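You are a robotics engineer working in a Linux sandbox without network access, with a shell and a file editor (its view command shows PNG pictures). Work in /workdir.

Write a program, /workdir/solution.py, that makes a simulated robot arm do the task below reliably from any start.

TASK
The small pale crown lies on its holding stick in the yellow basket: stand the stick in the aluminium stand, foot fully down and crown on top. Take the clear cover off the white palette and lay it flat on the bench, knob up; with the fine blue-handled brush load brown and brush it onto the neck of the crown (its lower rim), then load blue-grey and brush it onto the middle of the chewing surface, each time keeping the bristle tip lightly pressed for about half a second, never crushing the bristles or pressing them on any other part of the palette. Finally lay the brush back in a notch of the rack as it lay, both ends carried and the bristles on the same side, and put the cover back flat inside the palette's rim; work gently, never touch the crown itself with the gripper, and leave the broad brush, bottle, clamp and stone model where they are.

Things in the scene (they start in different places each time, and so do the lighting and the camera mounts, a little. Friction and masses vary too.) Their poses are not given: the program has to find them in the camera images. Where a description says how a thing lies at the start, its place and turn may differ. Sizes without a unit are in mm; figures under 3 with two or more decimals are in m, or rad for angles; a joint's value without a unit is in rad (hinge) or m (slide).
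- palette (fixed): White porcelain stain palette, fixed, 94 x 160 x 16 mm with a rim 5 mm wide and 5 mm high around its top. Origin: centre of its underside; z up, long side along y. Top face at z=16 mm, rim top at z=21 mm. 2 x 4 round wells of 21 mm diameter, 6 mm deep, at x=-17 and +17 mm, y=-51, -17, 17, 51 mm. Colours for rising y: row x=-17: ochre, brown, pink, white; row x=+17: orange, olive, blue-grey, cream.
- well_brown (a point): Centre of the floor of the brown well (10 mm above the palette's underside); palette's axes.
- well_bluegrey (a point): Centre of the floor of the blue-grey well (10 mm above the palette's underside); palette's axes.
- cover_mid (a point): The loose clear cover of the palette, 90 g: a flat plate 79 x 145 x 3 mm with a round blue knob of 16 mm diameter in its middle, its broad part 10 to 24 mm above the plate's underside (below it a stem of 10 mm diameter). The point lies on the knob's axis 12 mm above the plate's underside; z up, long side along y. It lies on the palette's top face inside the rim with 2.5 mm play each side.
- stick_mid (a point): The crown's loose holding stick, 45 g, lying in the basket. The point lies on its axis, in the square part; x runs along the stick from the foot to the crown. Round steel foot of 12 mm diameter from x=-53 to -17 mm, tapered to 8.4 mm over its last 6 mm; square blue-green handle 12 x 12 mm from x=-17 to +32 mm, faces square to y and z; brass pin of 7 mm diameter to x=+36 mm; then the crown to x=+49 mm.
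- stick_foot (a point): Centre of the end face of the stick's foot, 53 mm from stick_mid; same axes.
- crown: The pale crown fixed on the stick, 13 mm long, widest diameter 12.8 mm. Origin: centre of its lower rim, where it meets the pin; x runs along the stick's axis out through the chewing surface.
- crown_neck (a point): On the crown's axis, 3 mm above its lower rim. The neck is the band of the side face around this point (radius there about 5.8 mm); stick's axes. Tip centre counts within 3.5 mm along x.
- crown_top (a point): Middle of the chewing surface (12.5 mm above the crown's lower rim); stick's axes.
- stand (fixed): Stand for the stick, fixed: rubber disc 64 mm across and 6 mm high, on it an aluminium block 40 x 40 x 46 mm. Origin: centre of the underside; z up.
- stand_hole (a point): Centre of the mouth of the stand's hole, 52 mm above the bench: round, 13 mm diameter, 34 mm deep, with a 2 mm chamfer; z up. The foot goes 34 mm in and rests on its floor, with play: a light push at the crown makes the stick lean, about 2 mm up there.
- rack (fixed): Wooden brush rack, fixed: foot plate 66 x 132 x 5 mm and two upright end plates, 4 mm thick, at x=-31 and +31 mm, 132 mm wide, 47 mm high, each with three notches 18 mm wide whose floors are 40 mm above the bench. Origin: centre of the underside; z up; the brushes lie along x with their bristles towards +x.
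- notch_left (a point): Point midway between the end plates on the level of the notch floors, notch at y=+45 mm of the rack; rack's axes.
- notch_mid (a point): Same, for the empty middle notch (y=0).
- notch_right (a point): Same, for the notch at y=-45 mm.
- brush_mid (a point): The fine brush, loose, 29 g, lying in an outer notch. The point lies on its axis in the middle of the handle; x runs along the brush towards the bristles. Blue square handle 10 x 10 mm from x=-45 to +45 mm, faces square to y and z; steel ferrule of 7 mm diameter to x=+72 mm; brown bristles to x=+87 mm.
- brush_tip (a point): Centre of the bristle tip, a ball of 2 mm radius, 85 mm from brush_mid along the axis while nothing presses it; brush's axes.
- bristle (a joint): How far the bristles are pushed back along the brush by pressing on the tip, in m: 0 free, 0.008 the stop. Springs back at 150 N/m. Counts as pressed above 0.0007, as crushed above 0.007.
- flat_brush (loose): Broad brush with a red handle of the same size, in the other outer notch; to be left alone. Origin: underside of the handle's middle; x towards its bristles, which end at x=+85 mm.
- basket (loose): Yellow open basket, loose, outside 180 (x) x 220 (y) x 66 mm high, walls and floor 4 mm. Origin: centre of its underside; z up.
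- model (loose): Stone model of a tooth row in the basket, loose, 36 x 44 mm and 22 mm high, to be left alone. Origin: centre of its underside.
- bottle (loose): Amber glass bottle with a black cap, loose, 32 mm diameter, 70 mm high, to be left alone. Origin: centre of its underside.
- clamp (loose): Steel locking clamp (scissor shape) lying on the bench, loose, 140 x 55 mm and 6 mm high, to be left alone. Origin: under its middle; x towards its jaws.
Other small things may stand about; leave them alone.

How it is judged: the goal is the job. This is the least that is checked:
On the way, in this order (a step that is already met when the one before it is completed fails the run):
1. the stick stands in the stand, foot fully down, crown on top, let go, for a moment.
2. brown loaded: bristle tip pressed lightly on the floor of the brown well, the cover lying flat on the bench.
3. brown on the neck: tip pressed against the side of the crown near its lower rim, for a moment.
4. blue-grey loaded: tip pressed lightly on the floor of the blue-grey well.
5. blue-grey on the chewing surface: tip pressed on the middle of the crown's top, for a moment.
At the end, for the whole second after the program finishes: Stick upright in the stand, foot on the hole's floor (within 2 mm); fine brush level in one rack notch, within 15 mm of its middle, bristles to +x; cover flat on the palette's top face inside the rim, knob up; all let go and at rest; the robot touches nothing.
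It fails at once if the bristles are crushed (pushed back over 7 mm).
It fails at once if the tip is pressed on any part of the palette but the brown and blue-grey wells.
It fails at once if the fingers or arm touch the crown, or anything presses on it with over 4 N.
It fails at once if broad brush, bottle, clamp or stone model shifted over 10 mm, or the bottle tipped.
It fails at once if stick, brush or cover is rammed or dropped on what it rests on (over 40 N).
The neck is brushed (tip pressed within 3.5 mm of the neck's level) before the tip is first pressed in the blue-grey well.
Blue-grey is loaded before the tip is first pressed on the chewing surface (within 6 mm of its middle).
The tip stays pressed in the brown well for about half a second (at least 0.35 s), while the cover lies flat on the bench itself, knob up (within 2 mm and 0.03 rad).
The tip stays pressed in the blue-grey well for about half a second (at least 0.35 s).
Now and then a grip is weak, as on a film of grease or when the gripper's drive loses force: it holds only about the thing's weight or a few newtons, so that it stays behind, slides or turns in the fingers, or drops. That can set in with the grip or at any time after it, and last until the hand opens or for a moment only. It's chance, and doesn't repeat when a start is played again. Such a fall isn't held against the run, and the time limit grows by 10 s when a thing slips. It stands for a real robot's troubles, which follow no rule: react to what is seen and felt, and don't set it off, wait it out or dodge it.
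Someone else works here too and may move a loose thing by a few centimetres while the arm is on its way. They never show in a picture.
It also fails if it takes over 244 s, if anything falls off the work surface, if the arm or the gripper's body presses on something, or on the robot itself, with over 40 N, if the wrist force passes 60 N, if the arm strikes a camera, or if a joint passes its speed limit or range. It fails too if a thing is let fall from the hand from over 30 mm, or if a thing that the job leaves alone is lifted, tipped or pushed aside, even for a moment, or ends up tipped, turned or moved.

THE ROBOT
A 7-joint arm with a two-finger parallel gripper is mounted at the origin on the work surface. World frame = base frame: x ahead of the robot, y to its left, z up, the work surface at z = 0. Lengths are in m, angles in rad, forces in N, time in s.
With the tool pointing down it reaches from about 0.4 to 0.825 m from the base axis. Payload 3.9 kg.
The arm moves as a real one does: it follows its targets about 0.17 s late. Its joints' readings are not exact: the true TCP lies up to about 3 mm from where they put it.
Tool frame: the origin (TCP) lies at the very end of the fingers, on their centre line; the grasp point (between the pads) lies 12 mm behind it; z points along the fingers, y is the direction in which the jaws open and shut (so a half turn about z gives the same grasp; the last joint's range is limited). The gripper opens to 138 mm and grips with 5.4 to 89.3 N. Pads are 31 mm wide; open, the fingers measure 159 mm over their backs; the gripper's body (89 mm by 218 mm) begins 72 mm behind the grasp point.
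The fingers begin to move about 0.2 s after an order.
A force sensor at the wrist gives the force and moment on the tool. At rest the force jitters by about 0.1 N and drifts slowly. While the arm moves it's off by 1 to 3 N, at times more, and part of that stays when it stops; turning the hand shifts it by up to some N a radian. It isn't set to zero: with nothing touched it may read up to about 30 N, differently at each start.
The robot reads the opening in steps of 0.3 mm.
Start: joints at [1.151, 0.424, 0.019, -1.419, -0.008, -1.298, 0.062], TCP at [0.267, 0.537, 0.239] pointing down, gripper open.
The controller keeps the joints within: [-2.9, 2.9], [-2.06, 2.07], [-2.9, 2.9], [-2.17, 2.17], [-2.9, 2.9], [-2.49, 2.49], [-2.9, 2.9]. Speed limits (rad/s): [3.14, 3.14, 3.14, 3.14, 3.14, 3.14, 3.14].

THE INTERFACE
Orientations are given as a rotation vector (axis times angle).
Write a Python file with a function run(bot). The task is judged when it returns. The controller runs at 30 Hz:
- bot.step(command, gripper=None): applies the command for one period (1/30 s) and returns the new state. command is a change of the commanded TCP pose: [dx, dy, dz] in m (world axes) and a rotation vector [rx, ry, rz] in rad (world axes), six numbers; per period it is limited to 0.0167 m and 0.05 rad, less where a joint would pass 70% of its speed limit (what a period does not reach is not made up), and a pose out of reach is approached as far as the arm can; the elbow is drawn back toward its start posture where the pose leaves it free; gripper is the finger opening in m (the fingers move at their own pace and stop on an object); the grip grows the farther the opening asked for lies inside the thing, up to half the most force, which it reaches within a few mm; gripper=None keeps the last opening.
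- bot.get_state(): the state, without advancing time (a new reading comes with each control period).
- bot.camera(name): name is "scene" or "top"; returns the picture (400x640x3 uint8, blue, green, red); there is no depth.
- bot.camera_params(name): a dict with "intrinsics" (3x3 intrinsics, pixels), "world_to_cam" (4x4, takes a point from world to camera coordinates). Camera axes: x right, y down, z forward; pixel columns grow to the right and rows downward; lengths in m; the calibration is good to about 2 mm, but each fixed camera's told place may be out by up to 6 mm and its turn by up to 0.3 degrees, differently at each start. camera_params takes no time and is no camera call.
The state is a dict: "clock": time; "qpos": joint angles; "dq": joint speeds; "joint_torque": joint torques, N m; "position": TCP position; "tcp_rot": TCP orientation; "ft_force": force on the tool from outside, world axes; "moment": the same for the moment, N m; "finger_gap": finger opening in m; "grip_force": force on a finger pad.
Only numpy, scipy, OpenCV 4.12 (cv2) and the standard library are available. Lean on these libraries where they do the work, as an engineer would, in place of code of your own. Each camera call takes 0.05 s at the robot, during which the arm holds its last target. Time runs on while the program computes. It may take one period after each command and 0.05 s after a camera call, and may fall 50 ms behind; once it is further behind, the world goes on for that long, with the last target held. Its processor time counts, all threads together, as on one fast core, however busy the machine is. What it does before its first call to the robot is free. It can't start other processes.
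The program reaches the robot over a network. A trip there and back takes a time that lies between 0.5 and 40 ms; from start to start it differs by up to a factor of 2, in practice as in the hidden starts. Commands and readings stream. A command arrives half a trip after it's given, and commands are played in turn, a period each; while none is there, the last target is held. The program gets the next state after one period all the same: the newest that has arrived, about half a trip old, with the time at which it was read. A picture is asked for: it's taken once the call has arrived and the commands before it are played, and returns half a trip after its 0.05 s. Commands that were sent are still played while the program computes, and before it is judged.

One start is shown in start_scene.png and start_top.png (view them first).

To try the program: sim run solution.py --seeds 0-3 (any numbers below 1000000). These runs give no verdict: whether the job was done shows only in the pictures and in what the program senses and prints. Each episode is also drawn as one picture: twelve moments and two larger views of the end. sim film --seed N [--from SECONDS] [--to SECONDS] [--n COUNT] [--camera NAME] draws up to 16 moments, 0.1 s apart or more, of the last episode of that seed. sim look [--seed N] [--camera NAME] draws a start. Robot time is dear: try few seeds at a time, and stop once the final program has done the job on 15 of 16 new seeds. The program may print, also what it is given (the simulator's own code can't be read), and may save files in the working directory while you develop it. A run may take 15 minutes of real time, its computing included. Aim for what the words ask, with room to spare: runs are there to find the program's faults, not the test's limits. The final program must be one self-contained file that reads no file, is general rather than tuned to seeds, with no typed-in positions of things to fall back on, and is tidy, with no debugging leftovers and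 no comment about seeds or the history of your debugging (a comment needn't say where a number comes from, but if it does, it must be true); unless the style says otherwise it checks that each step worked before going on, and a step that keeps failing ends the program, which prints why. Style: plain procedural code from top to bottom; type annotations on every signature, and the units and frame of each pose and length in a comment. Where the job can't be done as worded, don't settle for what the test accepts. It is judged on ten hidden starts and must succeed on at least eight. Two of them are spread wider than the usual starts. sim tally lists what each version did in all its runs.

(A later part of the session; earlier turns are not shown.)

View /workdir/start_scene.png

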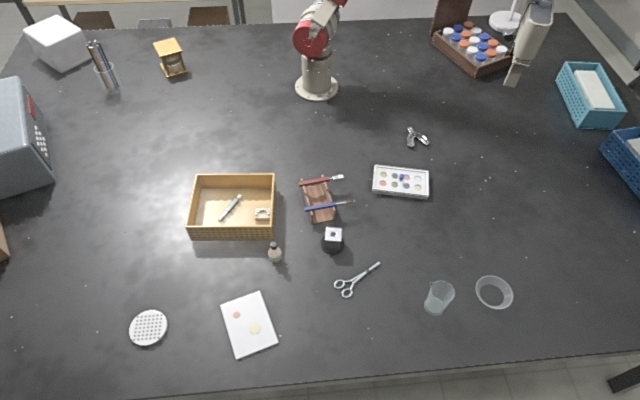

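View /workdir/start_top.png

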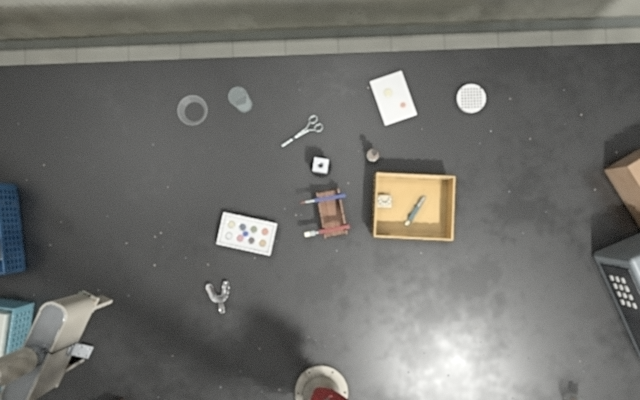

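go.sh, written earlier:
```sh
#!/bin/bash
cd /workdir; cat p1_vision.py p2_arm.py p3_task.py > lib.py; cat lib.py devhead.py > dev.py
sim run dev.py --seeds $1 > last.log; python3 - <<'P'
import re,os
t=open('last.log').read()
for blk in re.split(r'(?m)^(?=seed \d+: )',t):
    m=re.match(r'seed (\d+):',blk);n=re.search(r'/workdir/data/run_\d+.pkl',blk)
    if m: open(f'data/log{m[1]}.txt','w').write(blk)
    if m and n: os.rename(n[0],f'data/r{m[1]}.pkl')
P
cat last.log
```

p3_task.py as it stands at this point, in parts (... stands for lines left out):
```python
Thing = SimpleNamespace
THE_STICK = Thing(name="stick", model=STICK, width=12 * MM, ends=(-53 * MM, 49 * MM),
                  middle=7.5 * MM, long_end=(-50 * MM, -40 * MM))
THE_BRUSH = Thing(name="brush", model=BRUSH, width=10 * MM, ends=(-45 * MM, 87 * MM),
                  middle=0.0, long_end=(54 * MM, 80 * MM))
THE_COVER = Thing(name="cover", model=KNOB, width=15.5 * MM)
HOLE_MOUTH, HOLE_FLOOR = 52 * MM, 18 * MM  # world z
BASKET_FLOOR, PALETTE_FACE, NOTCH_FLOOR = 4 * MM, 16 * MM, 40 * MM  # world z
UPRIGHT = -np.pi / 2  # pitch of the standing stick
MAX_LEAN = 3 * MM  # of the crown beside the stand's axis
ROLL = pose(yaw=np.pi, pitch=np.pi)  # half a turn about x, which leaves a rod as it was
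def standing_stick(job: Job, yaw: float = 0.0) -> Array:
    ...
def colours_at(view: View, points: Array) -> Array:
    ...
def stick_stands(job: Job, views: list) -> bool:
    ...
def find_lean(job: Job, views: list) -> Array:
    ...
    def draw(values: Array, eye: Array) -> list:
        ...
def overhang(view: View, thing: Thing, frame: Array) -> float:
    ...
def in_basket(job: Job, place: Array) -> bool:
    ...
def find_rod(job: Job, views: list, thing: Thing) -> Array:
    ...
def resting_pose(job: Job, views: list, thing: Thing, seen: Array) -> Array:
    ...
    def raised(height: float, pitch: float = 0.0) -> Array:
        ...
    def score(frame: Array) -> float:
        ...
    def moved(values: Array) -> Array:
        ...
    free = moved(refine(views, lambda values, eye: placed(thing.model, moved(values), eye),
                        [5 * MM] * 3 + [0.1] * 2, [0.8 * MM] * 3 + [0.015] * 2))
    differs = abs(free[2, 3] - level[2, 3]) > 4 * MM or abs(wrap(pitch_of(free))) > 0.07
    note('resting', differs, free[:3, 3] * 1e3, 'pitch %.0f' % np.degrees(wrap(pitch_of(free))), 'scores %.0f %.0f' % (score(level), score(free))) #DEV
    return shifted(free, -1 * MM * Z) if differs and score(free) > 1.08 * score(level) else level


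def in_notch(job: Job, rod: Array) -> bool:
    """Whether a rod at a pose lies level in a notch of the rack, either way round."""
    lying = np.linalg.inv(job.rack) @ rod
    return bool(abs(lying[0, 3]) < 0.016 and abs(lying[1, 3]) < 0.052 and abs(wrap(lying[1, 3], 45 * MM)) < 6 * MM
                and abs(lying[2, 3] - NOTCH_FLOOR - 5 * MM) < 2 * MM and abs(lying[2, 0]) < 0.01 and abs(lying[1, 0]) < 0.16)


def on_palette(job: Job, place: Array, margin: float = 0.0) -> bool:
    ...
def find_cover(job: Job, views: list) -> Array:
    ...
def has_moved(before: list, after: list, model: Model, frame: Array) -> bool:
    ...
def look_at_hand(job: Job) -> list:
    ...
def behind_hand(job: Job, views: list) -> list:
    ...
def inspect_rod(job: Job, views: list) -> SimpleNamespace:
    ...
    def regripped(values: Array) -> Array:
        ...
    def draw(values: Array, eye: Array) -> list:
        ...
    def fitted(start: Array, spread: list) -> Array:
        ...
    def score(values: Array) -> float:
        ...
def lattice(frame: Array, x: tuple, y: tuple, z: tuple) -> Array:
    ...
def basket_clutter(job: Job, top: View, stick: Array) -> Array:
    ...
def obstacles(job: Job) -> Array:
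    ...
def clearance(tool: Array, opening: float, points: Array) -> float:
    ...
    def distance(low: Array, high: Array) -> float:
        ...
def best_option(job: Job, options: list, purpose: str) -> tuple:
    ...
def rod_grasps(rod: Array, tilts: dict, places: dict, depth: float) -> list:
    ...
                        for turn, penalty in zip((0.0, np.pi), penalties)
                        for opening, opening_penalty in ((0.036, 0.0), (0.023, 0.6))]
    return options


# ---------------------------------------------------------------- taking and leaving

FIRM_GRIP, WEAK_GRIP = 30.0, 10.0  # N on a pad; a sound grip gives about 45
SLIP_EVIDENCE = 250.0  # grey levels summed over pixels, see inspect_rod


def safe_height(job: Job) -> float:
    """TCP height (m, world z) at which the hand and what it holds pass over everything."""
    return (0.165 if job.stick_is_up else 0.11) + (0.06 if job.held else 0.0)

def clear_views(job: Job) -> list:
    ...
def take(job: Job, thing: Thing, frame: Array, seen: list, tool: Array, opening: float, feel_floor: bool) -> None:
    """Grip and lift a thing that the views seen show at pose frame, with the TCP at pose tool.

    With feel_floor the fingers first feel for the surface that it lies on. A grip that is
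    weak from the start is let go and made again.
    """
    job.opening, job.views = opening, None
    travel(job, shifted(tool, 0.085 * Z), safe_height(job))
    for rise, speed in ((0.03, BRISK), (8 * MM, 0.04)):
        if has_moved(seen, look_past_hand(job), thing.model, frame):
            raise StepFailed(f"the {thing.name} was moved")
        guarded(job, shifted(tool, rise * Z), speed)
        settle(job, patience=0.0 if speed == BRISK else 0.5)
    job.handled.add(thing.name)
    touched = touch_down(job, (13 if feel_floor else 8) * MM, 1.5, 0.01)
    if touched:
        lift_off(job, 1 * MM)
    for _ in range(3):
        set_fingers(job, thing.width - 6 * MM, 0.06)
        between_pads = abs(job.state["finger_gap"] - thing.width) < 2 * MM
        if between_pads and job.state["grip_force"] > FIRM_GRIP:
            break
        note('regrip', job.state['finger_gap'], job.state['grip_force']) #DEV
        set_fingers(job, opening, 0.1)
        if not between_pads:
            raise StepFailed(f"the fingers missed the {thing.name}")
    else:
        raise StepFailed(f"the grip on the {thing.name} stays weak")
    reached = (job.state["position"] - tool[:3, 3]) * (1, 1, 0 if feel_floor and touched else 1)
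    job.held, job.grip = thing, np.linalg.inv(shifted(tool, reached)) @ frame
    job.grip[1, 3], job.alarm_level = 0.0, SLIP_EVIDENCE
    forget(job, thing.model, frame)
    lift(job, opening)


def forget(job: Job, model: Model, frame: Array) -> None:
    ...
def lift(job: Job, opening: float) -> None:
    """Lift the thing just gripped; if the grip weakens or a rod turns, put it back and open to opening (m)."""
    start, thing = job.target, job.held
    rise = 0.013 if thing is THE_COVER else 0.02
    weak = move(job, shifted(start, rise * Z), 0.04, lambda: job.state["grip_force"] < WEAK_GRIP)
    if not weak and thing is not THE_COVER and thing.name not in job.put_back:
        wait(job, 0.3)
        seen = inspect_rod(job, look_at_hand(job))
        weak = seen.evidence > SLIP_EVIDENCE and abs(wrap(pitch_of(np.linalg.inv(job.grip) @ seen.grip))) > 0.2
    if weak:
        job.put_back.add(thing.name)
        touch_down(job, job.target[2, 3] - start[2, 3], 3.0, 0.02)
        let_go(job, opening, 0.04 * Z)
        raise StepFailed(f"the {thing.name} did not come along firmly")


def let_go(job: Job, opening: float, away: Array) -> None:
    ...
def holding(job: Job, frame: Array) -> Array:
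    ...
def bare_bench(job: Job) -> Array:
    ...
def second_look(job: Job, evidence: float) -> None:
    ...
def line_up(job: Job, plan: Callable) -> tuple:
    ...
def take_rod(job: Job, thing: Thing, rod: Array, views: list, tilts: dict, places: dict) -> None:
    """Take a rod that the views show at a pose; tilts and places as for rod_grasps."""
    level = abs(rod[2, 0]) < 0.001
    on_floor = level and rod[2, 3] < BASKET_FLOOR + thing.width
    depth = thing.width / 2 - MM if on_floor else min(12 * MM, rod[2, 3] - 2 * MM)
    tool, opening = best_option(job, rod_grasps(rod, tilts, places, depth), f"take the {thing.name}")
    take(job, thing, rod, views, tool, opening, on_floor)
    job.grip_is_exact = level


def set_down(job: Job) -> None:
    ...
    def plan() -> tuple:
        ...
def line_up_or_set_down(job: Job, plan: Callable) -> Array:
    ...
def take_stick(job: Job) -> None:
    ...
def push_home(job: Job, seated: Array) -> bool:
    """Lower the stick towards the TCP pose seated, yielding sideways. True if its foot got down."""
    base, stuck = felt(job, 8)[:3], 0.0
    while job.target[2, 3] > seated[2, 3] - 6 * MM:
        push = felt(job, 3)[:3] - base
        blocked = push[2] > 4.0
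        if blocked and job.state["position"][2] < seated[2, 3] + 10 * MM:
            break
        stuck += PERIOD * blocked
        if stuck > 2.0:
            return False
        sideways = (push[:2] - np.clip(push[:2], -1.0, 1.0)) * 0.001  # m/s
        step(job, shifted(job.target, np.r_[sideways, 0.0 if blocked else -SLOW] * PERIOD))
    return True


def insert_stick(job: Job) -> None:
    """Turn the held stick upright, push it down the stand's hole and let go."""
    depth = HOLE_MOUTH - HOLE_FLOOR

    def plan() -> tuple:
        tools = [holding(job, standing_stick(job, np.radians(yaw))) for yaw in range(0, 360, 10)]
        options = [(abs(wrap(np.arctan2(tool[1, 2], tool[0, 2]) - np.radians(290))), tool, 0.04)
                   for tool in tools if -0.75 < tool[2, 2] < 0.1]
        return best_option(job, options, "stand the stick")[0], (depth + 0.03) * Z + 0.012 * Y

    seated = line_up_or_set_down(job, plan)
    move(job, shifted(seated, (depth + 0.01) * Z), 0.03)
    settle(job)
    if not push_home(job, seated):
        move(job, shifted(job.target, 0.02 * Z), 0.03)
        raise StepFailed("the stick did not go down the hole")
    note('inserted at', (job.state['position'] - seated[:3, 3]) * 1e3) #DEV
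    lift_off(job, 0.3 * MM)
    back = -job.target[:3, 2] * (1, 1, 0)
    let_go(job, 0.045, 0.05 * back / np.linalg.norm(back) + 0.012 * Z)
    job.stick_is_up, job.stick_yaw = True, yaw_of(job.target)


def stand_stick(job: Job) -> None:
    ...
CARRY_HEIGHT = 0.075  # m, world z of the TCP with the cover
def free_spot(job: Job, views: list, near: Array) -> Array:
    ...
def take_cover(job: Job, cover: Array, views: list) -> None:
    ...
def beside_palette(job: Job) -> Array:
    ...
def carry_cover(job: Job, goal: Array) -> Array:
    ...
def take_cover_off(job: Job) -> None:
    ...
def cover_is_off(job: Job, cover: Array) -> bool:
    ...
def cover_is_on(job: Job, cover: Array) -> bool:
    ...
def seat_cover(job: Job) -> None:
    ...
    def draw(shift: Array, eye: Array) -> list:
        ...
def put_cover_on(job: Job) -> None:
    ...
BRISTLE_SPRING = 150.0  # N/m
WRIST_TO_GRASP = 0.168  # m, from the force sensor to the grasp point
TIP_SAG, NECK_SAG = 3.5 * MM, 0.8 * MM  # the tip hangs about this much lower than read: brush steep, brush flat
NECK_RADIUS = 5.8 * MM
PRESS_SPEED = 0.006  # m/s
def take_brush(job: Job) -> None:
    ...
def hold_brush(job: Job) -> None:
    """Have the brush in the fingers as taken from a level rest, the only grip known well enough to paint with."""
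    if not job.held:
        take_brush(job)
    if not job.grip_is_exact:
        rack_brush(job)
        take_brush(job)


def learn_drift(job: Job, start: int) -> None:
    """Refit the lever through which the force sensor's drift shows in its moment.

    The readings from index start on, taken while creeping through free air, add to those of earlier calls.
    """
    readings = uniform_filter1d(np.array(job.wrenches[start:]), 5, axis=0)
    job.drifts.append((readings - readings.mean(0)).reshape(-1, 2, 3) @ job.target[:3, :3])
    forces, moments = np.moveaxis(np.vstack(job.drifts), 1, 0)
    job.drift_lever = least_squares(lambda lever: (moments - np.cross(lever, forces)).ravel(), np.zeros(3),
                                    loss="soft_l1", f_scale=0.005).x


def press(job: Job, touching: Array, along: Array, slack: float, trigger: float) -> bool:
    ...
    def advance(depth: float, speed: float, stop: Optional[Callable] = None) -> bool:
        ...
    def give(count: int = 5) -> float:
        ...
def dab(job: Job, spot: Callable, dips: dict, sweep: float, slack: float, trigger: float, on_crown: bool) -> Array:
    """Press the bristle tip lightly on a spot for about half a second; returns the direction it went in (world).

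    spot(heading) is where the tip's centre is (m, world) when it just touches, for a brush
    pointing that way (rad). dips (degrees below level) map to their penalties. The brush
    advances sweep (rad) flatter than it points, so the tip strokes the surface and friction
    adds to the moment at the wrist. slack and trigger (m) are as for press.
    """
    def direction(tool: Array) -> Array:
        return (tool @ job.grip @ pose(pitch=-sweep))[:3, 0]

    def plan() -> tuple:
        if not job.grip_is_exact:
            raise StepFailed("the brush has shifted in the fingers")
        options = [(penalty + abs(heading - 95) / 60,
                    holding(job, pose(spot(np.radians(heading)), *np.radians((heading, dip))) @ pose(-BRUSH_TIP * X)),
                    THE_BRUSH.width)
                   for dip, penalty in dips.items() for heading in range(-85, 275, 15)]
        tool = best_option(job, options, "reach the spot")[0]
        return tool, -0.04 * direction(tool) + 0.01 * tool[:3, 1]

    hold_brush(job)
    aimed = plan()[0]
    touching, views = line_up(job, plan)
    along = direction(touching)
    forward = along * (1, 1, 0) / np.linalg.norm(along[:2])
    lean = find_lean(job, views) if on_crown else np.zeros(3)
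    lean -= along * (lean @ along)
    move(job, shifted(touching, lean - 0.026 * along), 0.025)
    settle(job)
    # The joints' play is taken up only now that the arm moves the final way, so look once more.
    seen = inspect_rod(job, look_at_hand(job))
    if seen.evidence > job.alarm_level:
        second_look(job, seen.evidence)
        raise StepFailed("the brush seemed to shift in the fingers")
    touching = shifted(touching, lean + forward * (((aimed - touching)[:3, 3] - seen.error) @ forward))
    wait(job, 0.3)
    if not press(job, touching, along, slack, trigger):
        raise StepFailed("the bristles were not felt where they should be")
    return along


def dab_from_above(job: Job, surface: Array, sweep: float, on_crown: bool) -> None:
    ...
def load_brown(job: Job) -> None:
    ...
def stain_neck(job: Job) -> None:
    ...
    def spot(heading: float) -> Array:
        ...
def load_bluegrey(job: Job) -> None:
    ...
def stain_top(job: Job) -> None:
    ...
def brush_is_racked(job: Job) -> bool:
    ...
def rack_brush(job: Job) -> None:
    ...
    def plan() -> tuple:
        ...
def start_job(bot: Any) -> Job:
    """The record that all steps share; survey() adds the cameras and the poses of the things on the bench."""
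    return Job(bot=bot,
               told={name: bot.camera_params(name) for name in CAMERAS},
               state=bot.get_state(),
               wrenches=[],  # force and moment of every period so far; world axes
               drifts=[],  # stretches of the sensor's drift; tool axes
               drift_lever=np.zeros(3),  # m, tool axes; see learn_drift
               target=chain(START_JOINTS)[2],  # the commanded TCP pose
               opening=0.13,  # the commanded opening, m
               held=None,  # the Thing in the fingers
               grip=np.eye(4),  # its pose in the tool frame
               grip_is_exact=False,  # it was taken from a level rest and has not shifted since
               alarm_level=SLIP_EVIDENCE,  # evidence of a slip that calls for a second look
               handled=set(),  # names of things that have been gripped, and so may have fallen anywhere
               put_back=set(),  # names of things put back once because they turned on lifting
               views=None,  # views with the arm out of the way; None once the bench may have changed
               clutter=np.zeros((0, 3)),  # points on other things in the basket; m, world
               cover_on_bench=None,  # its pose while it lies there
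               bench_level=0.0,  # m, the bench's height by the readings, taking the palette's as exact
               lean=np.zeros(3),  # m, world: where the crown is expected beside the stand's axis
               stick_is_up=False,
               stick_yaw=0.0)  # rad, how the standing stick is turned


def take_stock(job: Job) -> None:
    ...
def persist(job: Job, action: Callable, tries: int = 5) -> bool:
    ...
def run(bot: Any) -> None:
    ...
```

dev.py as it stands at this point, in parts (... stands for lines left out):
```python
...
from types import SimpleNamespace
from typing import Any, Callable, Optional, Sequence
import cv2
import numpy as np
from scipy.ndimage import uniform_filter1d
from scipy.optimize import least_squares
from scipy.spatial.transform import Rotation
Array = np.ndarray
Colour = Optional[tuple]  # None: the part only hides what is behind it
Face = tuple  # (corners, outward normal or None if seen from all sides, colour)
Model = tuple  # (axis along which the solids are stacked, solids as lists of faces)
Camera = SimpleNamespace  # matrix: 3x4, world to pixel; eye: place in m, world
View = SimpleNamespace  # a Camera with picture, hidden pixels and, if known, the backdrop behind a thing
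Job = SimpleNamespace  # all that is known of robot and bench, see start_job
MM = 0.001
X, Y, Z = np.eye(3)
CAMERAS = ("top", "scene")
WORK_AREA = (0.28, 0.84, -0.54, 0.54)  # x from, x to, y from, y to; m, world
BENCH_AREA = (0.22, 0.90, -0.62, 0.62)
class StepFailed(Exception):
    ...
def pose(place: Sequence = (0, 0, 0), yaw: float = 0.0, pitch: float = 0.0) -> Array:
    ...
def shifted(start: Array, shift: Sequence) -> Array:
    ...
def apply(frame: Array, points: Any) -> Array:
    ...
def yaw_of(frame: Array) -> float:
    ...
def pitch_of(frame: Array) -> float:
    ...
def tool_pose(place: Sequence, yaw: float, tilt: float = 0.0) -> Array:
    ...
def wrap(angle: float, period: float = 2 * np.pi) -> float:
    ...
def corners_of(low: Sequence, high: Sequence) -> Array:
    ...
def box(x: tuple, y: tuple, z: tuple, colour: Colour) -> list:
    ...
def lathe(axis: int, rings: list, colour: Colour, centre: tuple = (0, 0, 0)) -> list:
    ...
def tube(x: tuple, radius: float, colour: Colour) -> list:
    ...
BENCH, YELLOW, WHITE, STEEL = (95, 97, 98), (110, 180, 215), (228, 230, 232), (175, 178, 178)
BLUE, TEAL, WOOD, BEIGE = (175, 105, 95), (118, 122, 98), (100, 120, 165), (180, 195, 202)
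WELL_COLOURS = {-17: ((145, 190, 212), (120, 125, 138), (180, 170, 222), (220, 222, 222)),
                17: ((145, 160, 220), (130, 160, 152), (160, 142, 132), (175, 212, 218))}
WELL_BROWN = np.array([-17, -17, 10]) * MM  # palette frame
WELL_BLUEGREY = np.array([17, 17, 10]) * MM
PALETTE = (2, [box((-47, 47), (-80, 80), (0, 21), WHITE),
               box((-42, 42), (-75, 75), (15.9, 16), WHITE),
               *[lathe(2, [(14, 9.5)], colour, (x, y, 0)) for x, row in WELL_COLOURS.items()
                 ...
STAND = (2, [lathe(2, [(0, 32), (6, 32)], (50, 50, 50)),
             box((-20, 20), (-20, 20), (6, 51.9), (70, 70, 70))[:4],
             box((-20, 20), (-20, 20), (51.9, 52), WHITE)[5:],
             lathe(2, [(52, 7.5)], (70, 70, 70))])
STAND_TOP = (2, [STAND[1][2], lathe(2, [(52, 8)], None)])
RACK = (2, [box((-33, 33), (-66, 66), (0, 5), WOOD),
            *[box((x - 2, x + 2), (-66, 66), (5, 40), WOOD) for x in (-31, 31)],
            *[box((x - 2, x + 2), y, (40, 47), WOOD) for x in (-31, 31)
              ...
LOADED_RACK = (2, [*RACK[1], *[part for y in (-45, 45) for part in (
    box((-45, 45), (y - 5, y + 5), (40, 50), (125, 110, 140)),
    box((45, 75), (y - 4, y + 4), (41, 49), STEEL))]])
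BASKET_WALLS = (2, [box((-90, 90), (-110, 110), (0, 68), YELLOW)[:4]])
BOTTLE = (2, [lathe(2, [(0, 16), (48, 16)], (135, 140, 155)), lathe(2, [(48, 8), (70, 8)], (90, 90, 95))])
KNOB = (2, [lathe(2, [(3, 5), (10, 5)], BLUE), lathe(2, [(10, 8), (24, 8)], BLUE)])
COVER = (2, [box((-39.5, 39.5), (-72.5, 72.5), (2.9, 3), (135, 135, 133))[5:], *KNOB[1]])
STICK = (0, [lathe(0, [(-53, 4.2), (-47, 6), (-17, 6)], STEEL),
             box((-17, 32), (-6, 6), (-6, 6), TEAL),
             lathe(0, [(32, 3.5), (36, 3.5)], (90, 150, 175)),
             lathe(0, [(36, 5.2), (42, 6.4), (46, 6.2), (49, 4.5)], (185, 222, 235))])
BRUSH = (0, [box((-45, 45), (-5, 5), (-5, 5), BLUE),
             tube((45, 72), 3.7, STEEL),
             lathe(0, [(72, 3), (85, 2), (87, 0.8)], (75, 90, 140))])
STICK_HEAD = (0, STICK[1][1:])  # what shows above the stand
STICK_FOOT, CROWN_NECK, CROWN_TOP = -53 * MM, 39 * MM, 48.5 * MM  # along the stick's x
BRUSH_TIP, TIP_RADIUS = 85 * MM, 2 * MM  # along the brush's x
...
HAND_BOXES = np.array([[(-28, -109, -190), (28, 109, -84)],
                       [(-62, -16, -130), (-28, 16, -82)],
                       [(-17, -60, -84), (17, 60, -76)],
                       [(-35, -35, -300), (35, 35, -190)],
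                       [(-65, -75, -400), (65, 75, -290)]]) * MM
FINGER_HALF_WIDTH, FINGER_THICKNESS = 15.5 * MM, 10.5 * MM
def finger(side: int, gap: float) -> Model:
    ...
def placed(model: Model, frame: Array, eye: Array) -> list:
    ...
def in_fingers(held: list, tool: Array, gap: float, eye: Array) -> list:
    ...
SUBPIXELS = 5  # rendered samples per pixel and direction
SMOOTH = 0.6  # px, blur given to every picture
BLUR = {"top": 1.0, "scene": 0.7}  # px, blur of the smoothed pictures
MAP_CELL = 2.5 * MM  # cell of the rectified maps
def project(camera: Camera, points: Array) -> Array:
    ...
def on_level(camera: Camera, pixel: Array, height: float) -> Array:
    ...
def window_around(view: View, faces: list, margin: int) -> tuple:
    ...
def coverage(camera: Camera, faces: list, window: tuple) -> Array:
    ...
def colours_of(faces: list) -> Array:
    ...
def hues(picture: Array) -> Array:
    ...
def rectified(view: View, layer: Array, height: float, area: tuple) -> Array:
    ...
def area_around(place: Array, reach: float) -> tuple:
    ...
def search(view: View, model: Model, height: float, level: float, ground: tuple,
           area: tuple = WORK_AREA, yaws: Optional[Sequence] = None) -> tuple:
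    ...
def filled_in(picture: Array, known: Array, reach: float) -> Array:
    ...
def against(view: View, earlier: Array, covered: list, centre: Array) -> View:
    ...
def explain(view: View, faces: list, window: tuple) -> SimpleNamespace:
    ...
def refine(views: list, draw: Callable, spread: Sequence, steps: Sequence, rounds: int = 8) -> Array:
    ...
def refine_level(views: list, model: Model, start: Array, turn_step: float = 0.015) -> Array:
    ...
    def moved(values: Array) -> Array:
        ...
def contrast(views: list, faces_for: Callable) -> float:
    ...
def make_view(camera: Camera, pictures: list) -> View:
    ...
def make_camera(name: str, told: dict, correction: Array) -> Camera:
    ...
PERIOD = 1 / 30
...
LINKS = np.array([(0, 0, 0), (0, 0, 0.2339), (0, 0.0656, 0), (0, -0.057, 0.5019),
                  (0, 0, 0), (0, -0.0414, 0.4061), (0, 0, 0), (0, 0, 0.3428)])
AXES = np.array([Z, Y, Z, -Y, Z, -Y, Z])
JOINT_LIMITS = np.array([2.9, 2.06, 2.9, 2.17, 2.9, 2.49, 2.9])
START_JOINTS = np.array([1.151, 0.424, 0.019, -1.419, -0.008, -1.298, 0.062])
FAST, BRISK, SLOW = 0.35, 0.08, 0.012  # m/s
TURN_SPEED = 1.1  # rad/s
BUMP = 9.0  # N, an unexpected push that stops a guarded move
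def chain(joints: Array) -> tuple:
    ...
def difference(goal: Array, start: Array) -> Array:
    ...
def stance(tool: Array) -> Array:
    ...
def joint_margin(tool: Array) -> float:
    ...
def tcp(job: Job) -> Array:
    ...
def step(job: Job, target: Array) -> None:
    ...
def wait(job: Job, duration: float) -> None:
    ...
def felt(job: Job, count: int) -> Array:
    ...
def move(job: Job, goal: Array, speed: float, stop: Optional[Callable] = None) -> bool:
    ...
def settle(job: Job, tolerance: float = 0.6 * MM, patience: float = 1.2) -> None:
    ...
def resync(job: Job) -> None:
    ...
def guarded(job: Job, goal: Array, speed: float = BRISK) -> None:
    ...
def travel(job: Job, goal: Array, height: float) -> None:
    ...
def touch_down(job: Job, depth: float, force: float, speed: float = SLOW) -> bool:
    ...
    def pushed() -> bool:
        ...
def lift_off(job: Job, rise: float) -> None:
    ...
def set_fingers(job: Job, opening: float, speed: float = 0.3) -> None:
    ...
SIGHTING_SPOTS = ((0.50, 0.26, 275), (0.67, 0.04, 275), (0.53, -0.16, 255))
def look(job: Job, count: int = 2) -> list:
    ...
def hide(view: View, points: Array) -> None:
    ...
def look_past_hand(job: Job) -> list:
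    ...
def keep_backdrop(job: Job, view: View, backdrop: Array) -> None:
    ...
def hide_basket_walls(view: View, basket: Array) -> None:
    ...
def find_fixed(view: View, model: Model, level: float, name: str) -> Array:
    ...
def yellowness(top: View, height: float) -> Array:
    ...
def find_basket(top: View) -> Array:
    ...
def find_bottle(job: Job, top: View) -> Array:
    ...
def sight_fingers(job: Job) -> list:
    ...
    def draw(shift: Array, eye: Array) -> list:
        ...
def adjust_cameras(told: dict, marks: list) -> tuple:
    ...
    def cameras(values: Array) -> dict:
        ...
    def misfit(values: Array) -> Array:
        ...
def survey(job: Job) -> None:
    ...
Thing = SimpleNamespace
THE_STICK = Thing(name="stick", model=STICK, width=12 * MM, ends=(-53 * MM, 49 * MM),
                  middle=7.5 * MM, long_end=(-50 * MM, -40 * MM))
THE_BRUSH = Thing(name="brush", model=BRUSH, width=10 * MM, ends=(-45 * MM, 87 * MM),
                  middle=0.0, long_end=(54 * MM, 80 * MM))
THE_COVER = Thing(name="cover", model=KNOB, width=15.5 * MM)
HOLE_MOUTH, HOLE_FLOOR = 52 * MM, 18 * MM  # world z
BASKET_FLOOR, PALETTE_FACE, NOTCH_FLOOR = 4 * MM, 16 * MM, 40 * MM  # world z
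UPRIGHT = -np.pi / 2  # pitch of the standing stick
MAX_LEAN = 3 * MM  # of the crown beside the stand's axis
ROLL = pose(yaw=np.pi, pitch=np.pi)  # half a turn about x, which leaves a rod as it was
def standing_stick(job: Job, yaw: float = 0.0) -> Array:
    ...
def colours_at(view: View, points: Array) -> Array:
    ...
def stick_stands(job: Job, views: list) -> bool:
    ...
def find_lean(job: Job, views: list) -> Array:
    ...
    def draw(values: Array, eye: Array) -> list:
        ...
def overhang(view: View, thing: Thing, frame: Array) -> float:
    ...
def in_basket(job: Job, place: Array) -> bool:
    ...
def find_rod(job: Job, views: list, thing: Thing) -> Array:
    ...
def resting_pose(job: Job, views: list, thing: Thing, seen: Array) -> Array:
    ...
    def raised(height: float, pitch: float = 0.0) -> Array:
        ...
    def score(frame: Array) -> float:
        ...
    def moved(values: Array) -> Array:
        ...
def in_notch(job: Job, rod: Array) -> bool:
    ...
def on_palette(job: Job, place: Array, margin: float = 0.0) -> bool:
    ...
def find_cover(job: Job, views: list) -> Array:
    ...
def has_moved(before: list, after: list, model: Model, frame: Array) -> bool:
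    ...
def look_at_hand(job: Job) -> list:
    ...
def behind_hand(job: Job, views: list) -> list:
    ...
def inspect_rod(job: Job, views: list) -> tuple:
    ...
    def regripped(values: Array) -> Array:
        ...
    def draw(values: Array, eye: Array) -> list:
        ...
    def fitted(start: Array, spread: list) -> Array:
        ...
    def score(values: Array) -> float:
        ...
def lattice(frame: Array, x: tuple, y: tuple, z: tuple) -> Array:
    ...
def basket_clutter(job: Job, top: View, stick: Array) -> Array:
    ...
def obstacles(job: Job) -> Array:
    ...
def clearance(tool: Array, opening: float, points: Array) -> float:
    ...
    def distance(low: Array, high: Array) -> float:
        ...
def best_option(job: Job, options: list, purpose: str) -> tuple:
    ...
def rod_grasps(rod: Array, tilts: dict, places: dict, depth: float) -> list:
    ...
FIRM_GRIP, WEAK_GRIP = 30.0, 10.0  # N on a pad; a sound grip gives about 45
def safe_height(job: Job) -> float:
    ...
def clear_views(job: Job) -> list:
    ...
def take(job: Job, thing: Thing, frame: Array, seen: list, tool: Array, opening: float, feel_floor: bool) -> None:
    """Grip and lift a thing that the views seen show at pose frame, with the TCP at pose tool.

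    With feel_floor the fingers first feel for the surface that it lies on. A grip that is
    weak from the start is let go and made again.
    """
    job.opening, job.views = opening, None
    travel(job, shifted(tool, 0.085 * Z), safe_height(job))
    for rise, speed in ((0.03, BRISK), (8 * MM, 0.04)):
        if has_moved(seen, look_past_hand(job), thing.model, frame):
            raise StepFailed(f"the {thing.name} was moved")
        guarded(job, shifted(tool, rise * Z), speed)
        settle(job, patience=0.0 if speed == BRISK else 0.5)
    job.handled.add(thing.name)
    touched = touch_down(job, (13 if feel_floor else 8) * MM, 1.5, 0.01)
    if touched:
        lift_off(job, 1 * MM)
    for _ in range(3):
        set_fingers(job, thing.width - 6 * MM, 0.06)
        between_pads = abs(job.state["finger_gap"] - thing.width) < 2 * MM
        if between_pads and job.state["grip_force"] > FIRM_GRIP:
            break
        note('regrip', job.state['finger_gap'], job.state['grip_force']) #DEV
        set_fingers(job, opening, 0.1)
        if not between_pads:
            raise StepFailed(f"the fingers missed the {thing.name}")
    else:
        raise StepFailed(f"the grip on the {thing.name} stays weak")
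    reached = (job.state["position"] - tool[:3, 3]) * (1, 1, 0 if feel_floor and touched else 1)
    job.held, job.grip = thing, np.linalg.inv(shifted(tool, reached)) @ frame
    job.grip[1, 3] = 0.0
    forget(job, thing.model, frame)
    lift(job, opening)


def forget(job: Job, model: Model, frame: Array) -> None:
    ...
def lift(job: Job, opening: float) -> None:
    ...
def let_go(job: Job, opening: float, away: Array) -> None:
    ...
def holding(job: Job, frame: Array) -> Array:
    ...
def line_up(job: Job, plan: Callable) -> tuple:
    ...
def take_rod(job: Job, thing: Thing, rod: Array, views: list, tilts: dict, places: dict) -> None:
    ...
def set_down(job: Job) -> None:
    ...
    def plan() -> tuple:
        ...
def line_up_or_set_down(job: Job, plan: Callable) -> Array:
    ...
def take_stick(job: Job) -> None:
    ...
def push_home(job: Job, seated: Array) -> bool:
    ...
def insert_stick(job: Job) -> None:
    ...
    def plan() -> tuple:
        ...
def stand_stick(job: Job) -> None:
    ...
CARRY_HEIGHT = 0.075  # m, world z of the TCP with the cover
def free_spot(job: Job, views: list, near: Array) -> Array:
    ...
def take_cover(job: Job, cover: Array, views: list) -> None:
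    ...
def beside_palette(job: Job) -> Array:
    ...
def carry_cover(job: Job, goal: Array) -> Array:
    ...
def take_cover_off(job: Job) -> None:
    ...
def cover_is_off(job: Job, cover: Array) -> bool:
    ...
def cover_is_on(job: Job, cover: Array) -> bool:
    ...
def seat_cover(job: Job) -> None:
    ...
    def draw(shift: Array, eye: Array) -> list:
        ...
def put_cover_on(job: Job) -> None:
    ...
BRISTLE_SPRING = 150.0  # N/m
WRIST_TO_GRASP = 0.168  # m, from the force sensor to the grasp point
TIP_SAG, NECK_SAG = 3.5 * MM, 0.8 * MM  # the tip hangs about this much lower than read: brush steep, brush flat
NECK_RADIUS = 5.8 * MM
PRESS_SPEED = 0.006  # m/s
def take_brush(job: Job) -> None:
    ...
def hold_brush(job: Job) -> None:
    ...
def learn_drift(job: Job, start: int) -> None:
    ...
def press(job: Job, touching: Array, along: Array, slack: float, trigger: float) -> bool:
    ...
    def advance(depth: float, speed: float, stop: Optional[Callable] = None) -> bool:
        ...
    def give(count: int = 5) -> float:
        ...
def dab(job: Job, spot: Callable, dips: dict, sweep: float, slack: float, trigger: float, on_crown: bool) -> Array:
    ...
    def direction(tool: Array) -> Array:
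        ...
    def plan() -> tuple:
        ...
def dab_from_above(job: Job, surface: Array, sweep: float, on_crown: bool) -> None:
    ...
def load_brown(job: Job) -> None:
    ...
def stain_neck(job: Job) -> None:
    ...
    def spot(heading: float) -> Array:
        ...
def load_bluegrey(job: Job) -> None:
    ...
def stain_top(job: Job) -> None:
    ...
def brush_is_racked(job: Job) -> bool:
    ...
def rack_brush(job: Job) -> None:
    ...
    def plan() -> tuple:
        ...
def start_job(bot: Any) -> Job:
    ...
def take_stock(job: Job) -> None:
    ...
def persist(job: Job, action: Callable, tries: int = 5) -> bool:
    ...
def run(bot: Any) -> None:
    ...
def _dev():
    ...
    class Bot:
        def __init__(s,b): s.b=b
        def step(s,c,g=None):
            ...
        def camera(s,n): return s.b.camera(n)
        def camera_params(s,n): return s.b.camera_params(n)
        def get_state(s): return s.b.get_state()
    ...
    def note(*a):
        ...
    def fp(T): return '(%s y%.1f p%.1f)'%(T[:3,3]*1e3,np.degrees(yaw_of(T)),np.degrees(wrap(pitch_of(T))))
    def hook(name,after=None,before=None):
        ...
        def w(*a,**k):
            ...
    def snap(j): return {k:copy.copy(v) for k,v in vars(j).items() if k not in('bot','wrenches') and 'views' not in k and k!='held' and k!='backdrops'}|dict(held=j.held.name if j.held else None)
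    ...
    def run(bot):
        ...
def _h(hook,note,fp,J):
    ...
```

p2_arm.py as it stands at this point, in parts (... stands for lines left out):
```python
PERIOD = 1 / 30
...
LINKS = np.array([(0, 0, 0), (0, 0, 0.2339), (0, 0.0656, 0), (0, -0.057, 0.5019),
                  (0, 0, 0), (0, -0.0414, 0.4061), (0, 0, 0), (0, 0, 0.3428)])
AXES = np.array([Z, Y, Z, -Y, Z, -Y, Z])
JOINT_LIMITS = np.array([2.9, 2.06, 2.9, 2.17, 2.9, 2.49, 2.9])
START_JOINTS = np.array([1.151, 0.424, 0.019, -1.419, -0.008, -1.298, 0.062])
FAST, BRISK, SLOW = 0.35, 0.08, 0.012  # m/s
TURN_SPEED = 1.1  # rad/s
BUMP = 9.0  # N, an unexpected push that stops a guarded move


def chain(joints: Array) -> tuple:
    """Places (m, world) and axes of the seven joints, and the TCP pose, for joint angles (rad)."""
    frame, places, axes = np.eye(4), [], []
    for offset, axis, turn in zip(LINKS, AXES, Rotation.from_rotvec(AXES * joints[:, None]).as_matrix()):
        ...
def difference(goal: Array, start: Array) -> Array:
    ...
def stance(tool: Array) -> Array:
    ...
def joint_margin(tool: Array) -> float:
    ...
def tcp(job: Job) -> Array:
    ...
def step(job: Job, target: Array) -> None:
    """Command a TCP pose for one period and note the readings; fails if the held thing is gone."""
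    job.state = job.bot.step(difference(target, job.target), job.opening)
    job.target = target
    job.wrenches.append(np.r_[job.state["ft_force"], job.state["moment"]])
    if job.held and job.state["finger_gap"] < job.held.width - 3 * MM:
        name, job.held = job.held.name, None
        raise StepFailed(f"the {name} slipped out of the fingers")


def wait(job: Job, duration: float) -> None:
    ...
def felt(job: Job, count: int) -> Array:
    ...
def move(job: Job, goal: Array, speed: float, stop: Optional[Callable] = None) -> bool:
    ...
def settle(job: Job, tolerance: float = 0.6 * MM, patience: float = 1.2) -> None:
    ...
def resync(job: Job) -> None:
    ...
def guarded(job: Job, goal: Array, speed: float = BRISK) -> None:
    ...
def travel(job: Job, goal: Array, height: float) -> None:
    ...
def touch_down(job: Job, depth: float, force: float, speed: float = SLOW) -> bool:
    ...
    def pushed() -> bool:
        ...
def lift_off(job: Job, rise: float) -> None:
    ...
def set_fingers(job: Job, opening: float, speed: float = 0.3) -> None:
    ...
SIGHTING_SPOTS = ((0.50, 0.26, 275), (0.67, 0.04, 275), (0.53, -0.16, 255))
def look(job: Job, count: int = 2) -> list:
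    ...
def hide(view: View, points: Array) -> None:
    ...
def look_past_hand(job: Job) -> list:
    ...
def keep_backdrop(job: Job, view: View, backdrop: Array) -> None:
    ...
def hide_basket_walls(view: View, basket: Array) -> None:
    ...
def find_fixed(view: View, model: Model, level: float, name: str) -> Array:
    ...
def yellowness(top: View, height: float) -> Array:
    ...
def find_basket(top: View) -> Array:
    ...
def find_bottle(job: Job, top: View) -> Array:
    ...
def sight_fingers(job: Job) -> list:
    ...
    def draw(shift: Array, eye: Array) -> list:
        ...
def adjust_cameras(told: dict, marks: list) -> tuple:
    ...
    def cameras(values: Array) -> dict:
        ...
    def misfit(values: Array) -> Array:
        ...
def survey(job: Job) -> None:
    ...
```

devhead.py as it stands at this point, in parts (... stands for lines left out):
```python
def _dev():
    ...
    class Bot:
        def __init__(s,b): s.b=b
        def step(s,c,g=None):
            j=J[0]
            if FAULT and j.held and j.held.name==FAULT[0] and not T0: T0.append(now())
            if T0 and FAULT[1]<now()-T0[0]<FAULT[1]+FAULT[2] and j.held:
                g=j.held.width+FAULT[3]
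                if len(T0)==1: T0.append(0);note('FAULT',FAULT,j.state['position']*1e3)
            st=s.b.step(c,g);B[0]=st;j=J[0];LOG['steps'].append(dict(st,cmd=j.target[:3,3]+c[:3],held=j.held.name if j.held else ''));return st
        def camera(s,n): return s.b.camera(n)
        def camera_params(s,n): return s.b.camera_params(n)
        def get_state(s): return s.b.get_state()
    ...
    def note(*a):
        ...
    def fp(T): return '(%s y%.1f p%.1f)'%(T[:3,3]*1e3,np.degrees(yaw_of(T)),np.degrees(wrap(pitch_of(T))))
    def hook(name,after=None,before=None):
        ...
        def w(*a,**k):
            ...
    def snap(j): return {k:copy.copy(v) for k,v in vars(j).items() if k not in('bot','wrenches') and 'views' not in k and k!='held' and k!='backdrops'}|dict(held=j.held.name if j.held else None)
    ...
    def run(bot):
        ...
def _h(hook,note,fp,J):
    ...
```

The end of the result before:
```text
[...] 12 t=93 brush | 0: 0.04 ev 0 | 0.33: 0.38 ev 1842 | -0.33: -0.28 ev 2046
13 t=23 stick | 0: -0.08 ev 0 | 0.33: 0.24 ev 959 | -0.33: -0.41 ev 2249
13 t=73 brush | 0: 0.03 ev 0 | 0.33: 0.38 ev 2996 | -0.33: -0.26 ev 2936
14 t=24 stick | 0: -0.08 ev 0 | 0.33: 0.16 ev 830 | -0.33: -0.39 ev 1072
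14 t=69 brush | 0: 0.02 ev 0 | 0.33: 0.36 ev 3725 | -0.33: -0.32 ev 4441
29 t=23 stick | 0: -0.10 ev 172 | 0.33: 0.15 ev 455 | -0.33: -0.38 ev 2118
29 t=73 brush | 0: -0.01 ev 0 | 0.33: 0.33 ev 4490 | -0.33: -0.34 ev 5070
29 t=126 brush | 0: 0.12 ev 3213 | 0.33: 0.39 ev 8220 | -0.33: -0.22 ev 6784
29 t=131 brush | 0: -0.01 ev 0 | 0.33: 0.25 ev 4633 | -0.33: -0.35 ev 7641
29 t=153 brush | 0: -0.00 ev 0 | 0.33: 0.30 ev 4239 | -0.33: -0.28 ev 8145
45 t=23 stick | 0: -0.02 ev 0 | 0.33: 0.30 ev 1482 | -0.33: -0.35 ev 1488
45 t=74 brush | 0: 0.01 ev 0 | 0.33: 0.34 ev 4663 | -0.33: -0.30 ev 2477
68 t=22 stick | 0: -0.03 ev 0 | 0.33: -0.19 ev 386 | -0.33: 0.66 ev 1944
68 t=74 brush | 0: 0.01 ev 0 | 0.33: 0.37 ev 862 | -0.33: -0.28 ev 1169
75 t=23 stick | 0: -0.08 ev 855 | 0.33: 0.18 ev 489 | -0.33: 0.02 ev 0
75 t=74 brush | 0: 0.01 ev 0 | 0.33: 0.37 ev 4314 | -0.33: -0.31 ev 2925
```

```bash
cd /workdir && python3 - <<'P'
s=open('p3_task.py').read()
def rep(a,b):
    global s
    assert s.count(a)==1,a
    s=s.replace(a,b)
rep('''FIRM_GRIP, WEAK_GRIP = 30.0, 10.0  # N on a pad; a sound grip gives about 45
''','')
rep('''    if not weak and thing is not THE_COVER and thing.name not in job.put_back:
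        wait(job, 0.3)
        seen = inspect_rod(job, look_at_hand(job))
        weak = seen.evidence > SLIP_EVIDENCE and abs(wrap(pitch_of(np.linalg.inv(job.grip) @ seen.grip))) > 0.2
''','''    if job.grip_is_exact and thing is not THE_COVER and thing.name not in job.put_back:
        wait(job, 0.3)
        seen = inspect_rod(job, look_at_hand(job))
        turn = abs(wrap(pitch_of(np.linalg.inv(job.grip) @ seen.grip)))
        weak = seen.evidence > 1.6 * SLIP_EVIDENCE and 0.14 < turn < 0.6
''')
rep('''    job.grip[1, 3], job.alarm_level = 0.0, SLIP_EVIDENCE
''','''    job.grip[1, 3] = 0.0
    job.grip_is_exact, job.alarm_level = is_level(frame), SLIP_EVIDENCE
''')
rep('''    level = abs(rod[2, 0]) < 0.001
    on_floor = level and''','''    on_floor = is_level(rod) and''')
rep('''    job.grip_is_exact = level
''','')
rep('''and abs(lying[2, 0]) < 0.01 and''','''and is_level(lying) and''')
rep('''def in_notch(job''','''def is_level(frame: Array) -> bool:
    """Whether the x axis of a pose is level."""
    return bool(abs(frame[2, 0]) < 0.001)


def in_notch(job''')
rep('''    """Lower the stick towards the TCP pose seated, yielding sideways. True if its foot got down."""''',
'''    """Lower the stick towards the TCP pose seated, yielding sideways.

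    True if its foot got down, or binds so deep in the hole that it will slide home when let go.
    """''')
rep('''        if blocked and job.state["position"][2] < seated[2, 3] + 10 * MM:
            break
        stuck += PERIOD * blocked
        if stuck > 2.0:
            return False
''','''        to_go = job.state["position"][2] - seated[2, 3]
        if blocked and to_go < 10 * MM:
            break
        stuck += PERIOD * blocked
        if stuck > 1.3:
            return bool(to_go < 20 * MM)
''')
i=s.index("    move(job, shifted(seated, (depth + 0.01) * Z), 0.03)"); j=s.index("    note('inserted at'")
s=s[:i]+'''    back = pose(yaw=np.arctan2(-seated[1, 2], -seated[0, 2]))[:3, 0]
    for behind, beside in ((0, 0), (4, 0), (-4, 0), (0, 4), (0, -4), (8, 0), (-8, 0)):  # mm; feel for the hole
        aim = shifted(seated, (behind * back + beside * seated[:3, 1]) * MM)
        move(job, shifted(aim, (depth + 0.01) * Z), 0.03)
        settle(job)
        if push_home(job, aim):
            break
        note('blocked', (job.state['position'] - seated[:3, 3]) * 1e3) #DEV
        move(job, shifted(aim, (depth + 0.012) * Z), 0.03)
    else:
        set_down(job)
        raise StepFailed("the stick did not go down the hole")
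'''+s[j:]
rep('''    back = -job.target[:3, 2] * (1, 1, 0)
    let_go(job, 0.045, 0.05 * back / np.linalg.norm(back) + 0.012 * Z)''','''    let_go(job, 0.045, 0.05 * back + 0.012 * Z)''')
rep('''    if seen.evidence > job.alarm_level:
        second_look(job, seen.evidence)
        raise StepFailed("the brush seemed to shift in the fingers")
''','''    if seen.evidence > job.alarm_level:
        second_look(job, seen.evidence)
        raise StepFailed("the brush seemed to shift in the fingers")
    check_grip(job)
''')
rep('''        if not job.grip_is_exact:
            raise StepFailed("the brush has shifted in the fingers")
''','''        check_grip(job)
''')
rep('''def learn_drift(''','''def check_grip(job: Job) -> None:
    """Fail if the brush can no longer be trusted to sit in the fingers as it was taken."""
    if not job.grip_is_exact:
        raise StepFailed("the grip on the brush gave way")


def learn_drift(''')
rep("# it was taken from a level rest and has not shifted since","# it was taken from a level rest, and the grip has not given way since")
open('p3_task.py','w').write(s)
s=open('p2_arm.py').read()
rep('''BUMP = 9.0''','''FIRM_GRIP, WEAK_GRIP = 30.0, 10.0  # N on a pad; a sound grip gives about 45
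BUMP = 9.0''')
rep('''    if job.held and job.state["finger_gap"]''','''    if job.held and job.state["grip_force"] < WEAK_GRIP:
        job.grip_is_exact = False
    if job.held and job.state["finger_gap"]''')
open('p2_arm.py','w').write(s)
s=open('devhead.py').read()
rep('''                g=j.held.width+FAULT[3]
''','''                g=j.held.width+FAULT[3]
''')
rep('''            if FAULT and j.held and''','''            if not j.held and len(T0)==1: T0.clear()
            if FAULT and j.held and''')
open('devhead.py','w').write(s)
P
(./go.sh 15 "('stick',4.2,0.6,0.008)" > a.txt & ./go.sh 16 "('stick',4.0,0.1,0.0012)" > b.txt &  ./go.sh 17 "('brush',17.0,0.6,0.008)" > c.txt & ./go.sh 18 "('brush',4.5,0.1,0.0012)" > d.txt; wait) 2>&1; cat a.txt b.txt c.txt d.txt | grep -v "inspect.*[0-9] $"
```

```text
seed 15: ran (206.09 s, 15.65 s of it while the program computed)
  peaks (forces smoothed over 0.04 s; joint_speed as a share of its limit): {'wrist_N': 15.0, 'joint_speed': 0.51}
      13.3 calib misfit 0.06
      13.3 found brush ([427.   21.7  45. ] y99.9 p0.0)
      13.3 found stick ([ 515.1 -357.3   10. ] y130.4 p0.0)
      19.5 likeness 0.00 of 0
      21.9 touch True [ 513.3 -355.3    8.3] F [-3.   3.  10.2]
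      24.5 inspect firm [ 1.3  0.8 -1.1  1.  -0.1  0.6] loose [   2.9    0.9   -2.   -24.3   -1.1 -338.4] gain 2422 DIFFERS
      27.8 !! take the stick did not come along firmly
    stand_stick: the stick did not come along firmly; trying again
      32.5 found stick ([ 512.5 -358.    10. ] y130.2 p0.0)
      41.0 likeness 0.00 of 0
      43.4 touch True [ 510.7 -355.9    8.4] F [-2.8  2.2  9.5]
      45.5 took stick gap 11.8 force 45
      49.1 FAULT ('stick', 4.2, 0.6, 0.008) [621.9 -13.6 172.1]
      50.0 !! step the stick slipped out of the fingers
    stand_stick: the stick slipped out of the fingers; trying again
      52.9 found stick ([645.7 -23.8   6. ] y-83.1 p0.0)
      64.9 took stick gap 11.8 force 45
      75.8 inserted at [ 0.4 -0.2  3.2]
      81.8 cover ([562.7 270.9  16. ] y-15.6 p0.0)
      90.7 took cover gap 15.0 force 45
      96.6 bench level -0.1 [430.  409.9  -0.1] yaw -15.6
     102.5 cover ([431.9 411.2   0. ] y-15.8 p0.0)
     102.5 found brush ([427.2  22.6  45. ] y99.5 p0.0)
     108.7 likeness 0.00 of 0
     113.1 took brush gap 9.8 force 45
     126.1 dab True now 3.0 give 3.9 lever [ 2.7 -1.6 27.8]
     132.2 lean [ 0.2 -0.6  3.7]
     140.4 dab True now 5.8 give 5.8 lever [  6.8 -18.4   5.6]
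     154.0 dab True now 3.2 give 4.1 lever [ 7.4  0.2 19.7]
     157.9 lean [-0.8  2.   3. ]
     165.6 dab True now 5.3 give 4.4 lever [ 8.7 -1.8 21.8]
     175.1 touch True [425.8  37.9  41.8] F [-0.  -1.5  9.2]
     175.1 brush short [-0.  -0.1 -0.1]
     181.2 found brush ([427.8  23.3  45. ] y98.4 p0.0)
     181.2 cover ([431.9 411.2   0. ] y-15.8 p0.0)
     192.0 took cover gap 15.0 force 45
     195.2 cover hand err [-0.2 -0.5  0. ]
     198.6 cover short [-0.1  0.  -0.1]
     204.5 cover ([561.2 270.9  16. ] y-15.6 p0.0)
    Done.
     204.5 end
1 run
seed 16: stopped at 55.03 s: the arm or the gripper's body pressed on something with over 40 N (arm wrist1 on table_c0) (55.03 s, 4.9 s of it while the program computed)
  peaks (forces smoothed over 0.04 s; joint_speed as a share of its limit): {'wrist_N': 9.26, 'joint_speed': 0.51}
      12.4 calib misfit 0.10
      12.4 found brush ([512.9  33.1  45. ] y100.6 p0.0)
      12.4 found stick ([ 489.9 -285.3   10. ] y-146.1 p0.0)
      12.4 take the stick cost 0.3 yaw -146 tilt -11 open 36 clear 13 margin 0.35
      22.4 inspect firm [-0.2 -0.5 -0.4  1.9  0.3  1.3] loose [  1.2  -0.2   1.    2.5  -4.5 241.4] gain 351 DIFFERS
      22.4 took stick gap 11.8 force 45
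      25.2 FAULT ('stick', 4.0, 0.1, 0.0012) [604.2 -92.9 172.8]
      25.6 !! step the stick slipped out of the fingers
    stand_stick: the stick slipped out of the fingers; trying again
      28.8 found stick ([652.  -73.7   6. ] y-47.2 p0.0)
      28.8 take the stick cost 1.6 yaw -47 tilt 0 open 36 clear 15 margin 0.52
      39.8 regrip 0.011772 15.97907155752182
      42.6 took stick gap 11.8 force 45
      42.6 stand the stick cost 0.9 yaw -90 tilt 90 open 40 clear 9 margin 0.66
1 run
seed 17: ran (186.12 s, 12.47 s of it while the program computed)
  peaks (forces smoothed over 0.04 s; joint_speed as a share of its limit): {'wrist_N': 12.62, 'joint_speed': 0.47}
      12.5 calib misfit 0.09
      12.5 found brush ([421.4  14.8  45. ] y78.1 p0.0)
      12.5 found stick ([ 507.4 -335.    10. ] y-179.7 p0.0)
      23.0 inspect firm [ 0.7 -1.9  1.2 -0.6 -1.  -1.7] loose [ 1.6 -2.   2.8  2.8 -8.4 21.9] gain 945 DIFFERS
      23.0 took stick gap 11.8 force 45
      36.0 inserted at [0.2 0.4 3. ]
      42.3 cover ([511.4 241.9  16. ] y-5.0 p0.0)
      51.2 took cover gap 15.0 force 45
      57.0 bench level 0.4 [660.1 189.9   0.4] yaw -5.0
      63.2 cover ([656.8 189.5   0. ] y-4.0 p0.0)
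      63.2 found brush ([421.5  14.8  45. ] y78.0 p0.0)
      73.9 took brush gap 9.8 force 45
      87.0 dab True now 3.4 give 4.3 lever [-33.2  16.2  14.7]
      89.8 FAULT ('brush', 17.0, 0.6, 0.008) [569.7  37.9 224.2]
      90.7 !! step the brush slipped out of the fingers
    stain_neck: the brush slipped out of the fingers; trying again
      94.2 found brush ([633.5 -94.8   5. ] y99.2 p0.0)
      94.2 take the brush cost 2.9 yaw -81 tilt -7 open 36 clear 7 margin 0.67
     100.7 likeness 0.00 of 0
     102.2 likeness 0.00 of 0
     106.9 inspect firm [-1.4 -1.8 -2.2 -1.6 -1.  -2.9] loose [ -1.1  -2.3  -2.5  -0.3 -10.5  -0.8] gain 102 DIFFERS
     106.9 took brush gap 9.5 force 45
     111.2 lean [ 0.1 -0.2  4.4]
     119.6 dab False now 7.0 give 3.3 lever [27.2 -0.8 23. ]
     134.1 dab True now 5.0 give 4.1 lever [25.2 29.3 13.4]
     138.7 lean [2.5 1.7 3. ]
     147.8 dab True now 6.1 give 3.7 lever [25.2 28.4 11.9]
     148.8 lay the brush in the rack cost 0.5 yaw -101 tilt -7 open 26 clear 31 margin 0.14
     156.5 touch True [462.5   7.6  45.4] F [-2.6  0.2 12.9]
     156.5 brush short [ 0.1 -0.1  2.5]
     161.9 found brush ([460.9   2.3  45. ] y79.7 p0.0)
     161.9 cover ([656.9 189.5   0. ] y-4.1 p0.0)
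     172.3 took cover gap 15.0 force 45
     175.2 cover hand err [ 0.1  0.2 -0. ]
     178.8 cover short [ 0.1 -0.2 -0. ]
     184.7 cover ([512.8 241.3  16. ] y-5.0 p0.0)
    Done.
     184.7 end
1 run
seed 18: ran (108.32 s, 12.45 s of it while the program computed)
  peaks (forces smoothed over 0.04 s; joint_speed as a share of its limit): {'wrist_N': 12.75, 'joint_speed': 0.47}
      12.8 calib misfit 0.12
      12.8 found brush ([451.1  33.7  45. ] y79.1 p0.0)
      12.8 found stick ([ 442.8 -349.3   10. ] y160.3 p0.0)
      12.8 take the stick cost 0.4 yaw 160 tilt -11 open 36 clear 12 margin 0.22
      20.8 touch True [ 440.1 -348.5    7.4] F [-2.4  2.6 10.7]
      23.5 inspect firm [ 0.3  0.   1.  -0.1 -1.6 -3. ] loose [ -0.   -0.2   1.9 -20.7 -10.4 -69.3] gain 1937 DIFFERS
      23.5 took stick gap 11.8 force 45
      35.0 inserted at [0.4 0.  4.1]
      41.4 cover ([544.6 323.2  16. ] y-14.4 p0.0)
      52.3 !! take the cover did not come along firmly
    take_cover_off: the cover did not come along firmly; trying again
      56.0 cover ([544.6 322.7  16. ] y-14.4 p0.0)
      64.5 took cover gap 15.0 force 45
      70.6 bench level 0.3 [680.  260.2   0.3] yaw -14.4
      76.7 cover ([678.4 260.    0. ] y-14.1 p0.0)
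      76.7 found brush ([451.2  32.9  45. ] y79.3 p0.0)
      83.0 likeness 0.00 of 0
      87.4 took brush gap 9.8 force 45
      90.7 FAULT ('brush', 4.5, 0.1, 0.0012) [510.4 292.7 223.6]
      91.1 !! step the brush slipped out of the fingers
    load_brown: the brush slipped out of the fingers; trying again
      95.2 !! find_rod the brush is not to be seen
    load_brown: the brush is not to be seen; trying again
      97.9 !! find_rod the brush is not to be seen
    load_brown: the brush is not to be seen; trying again
     101.0 !! find_rod the brush is not to be seen
    load_brown: the brush is not to be seen; trying again
     104.2 !! find_rod the brush is not to be seen
    load_brown: the brush is not to be seen; giving up
     104.2 end
1 run
```

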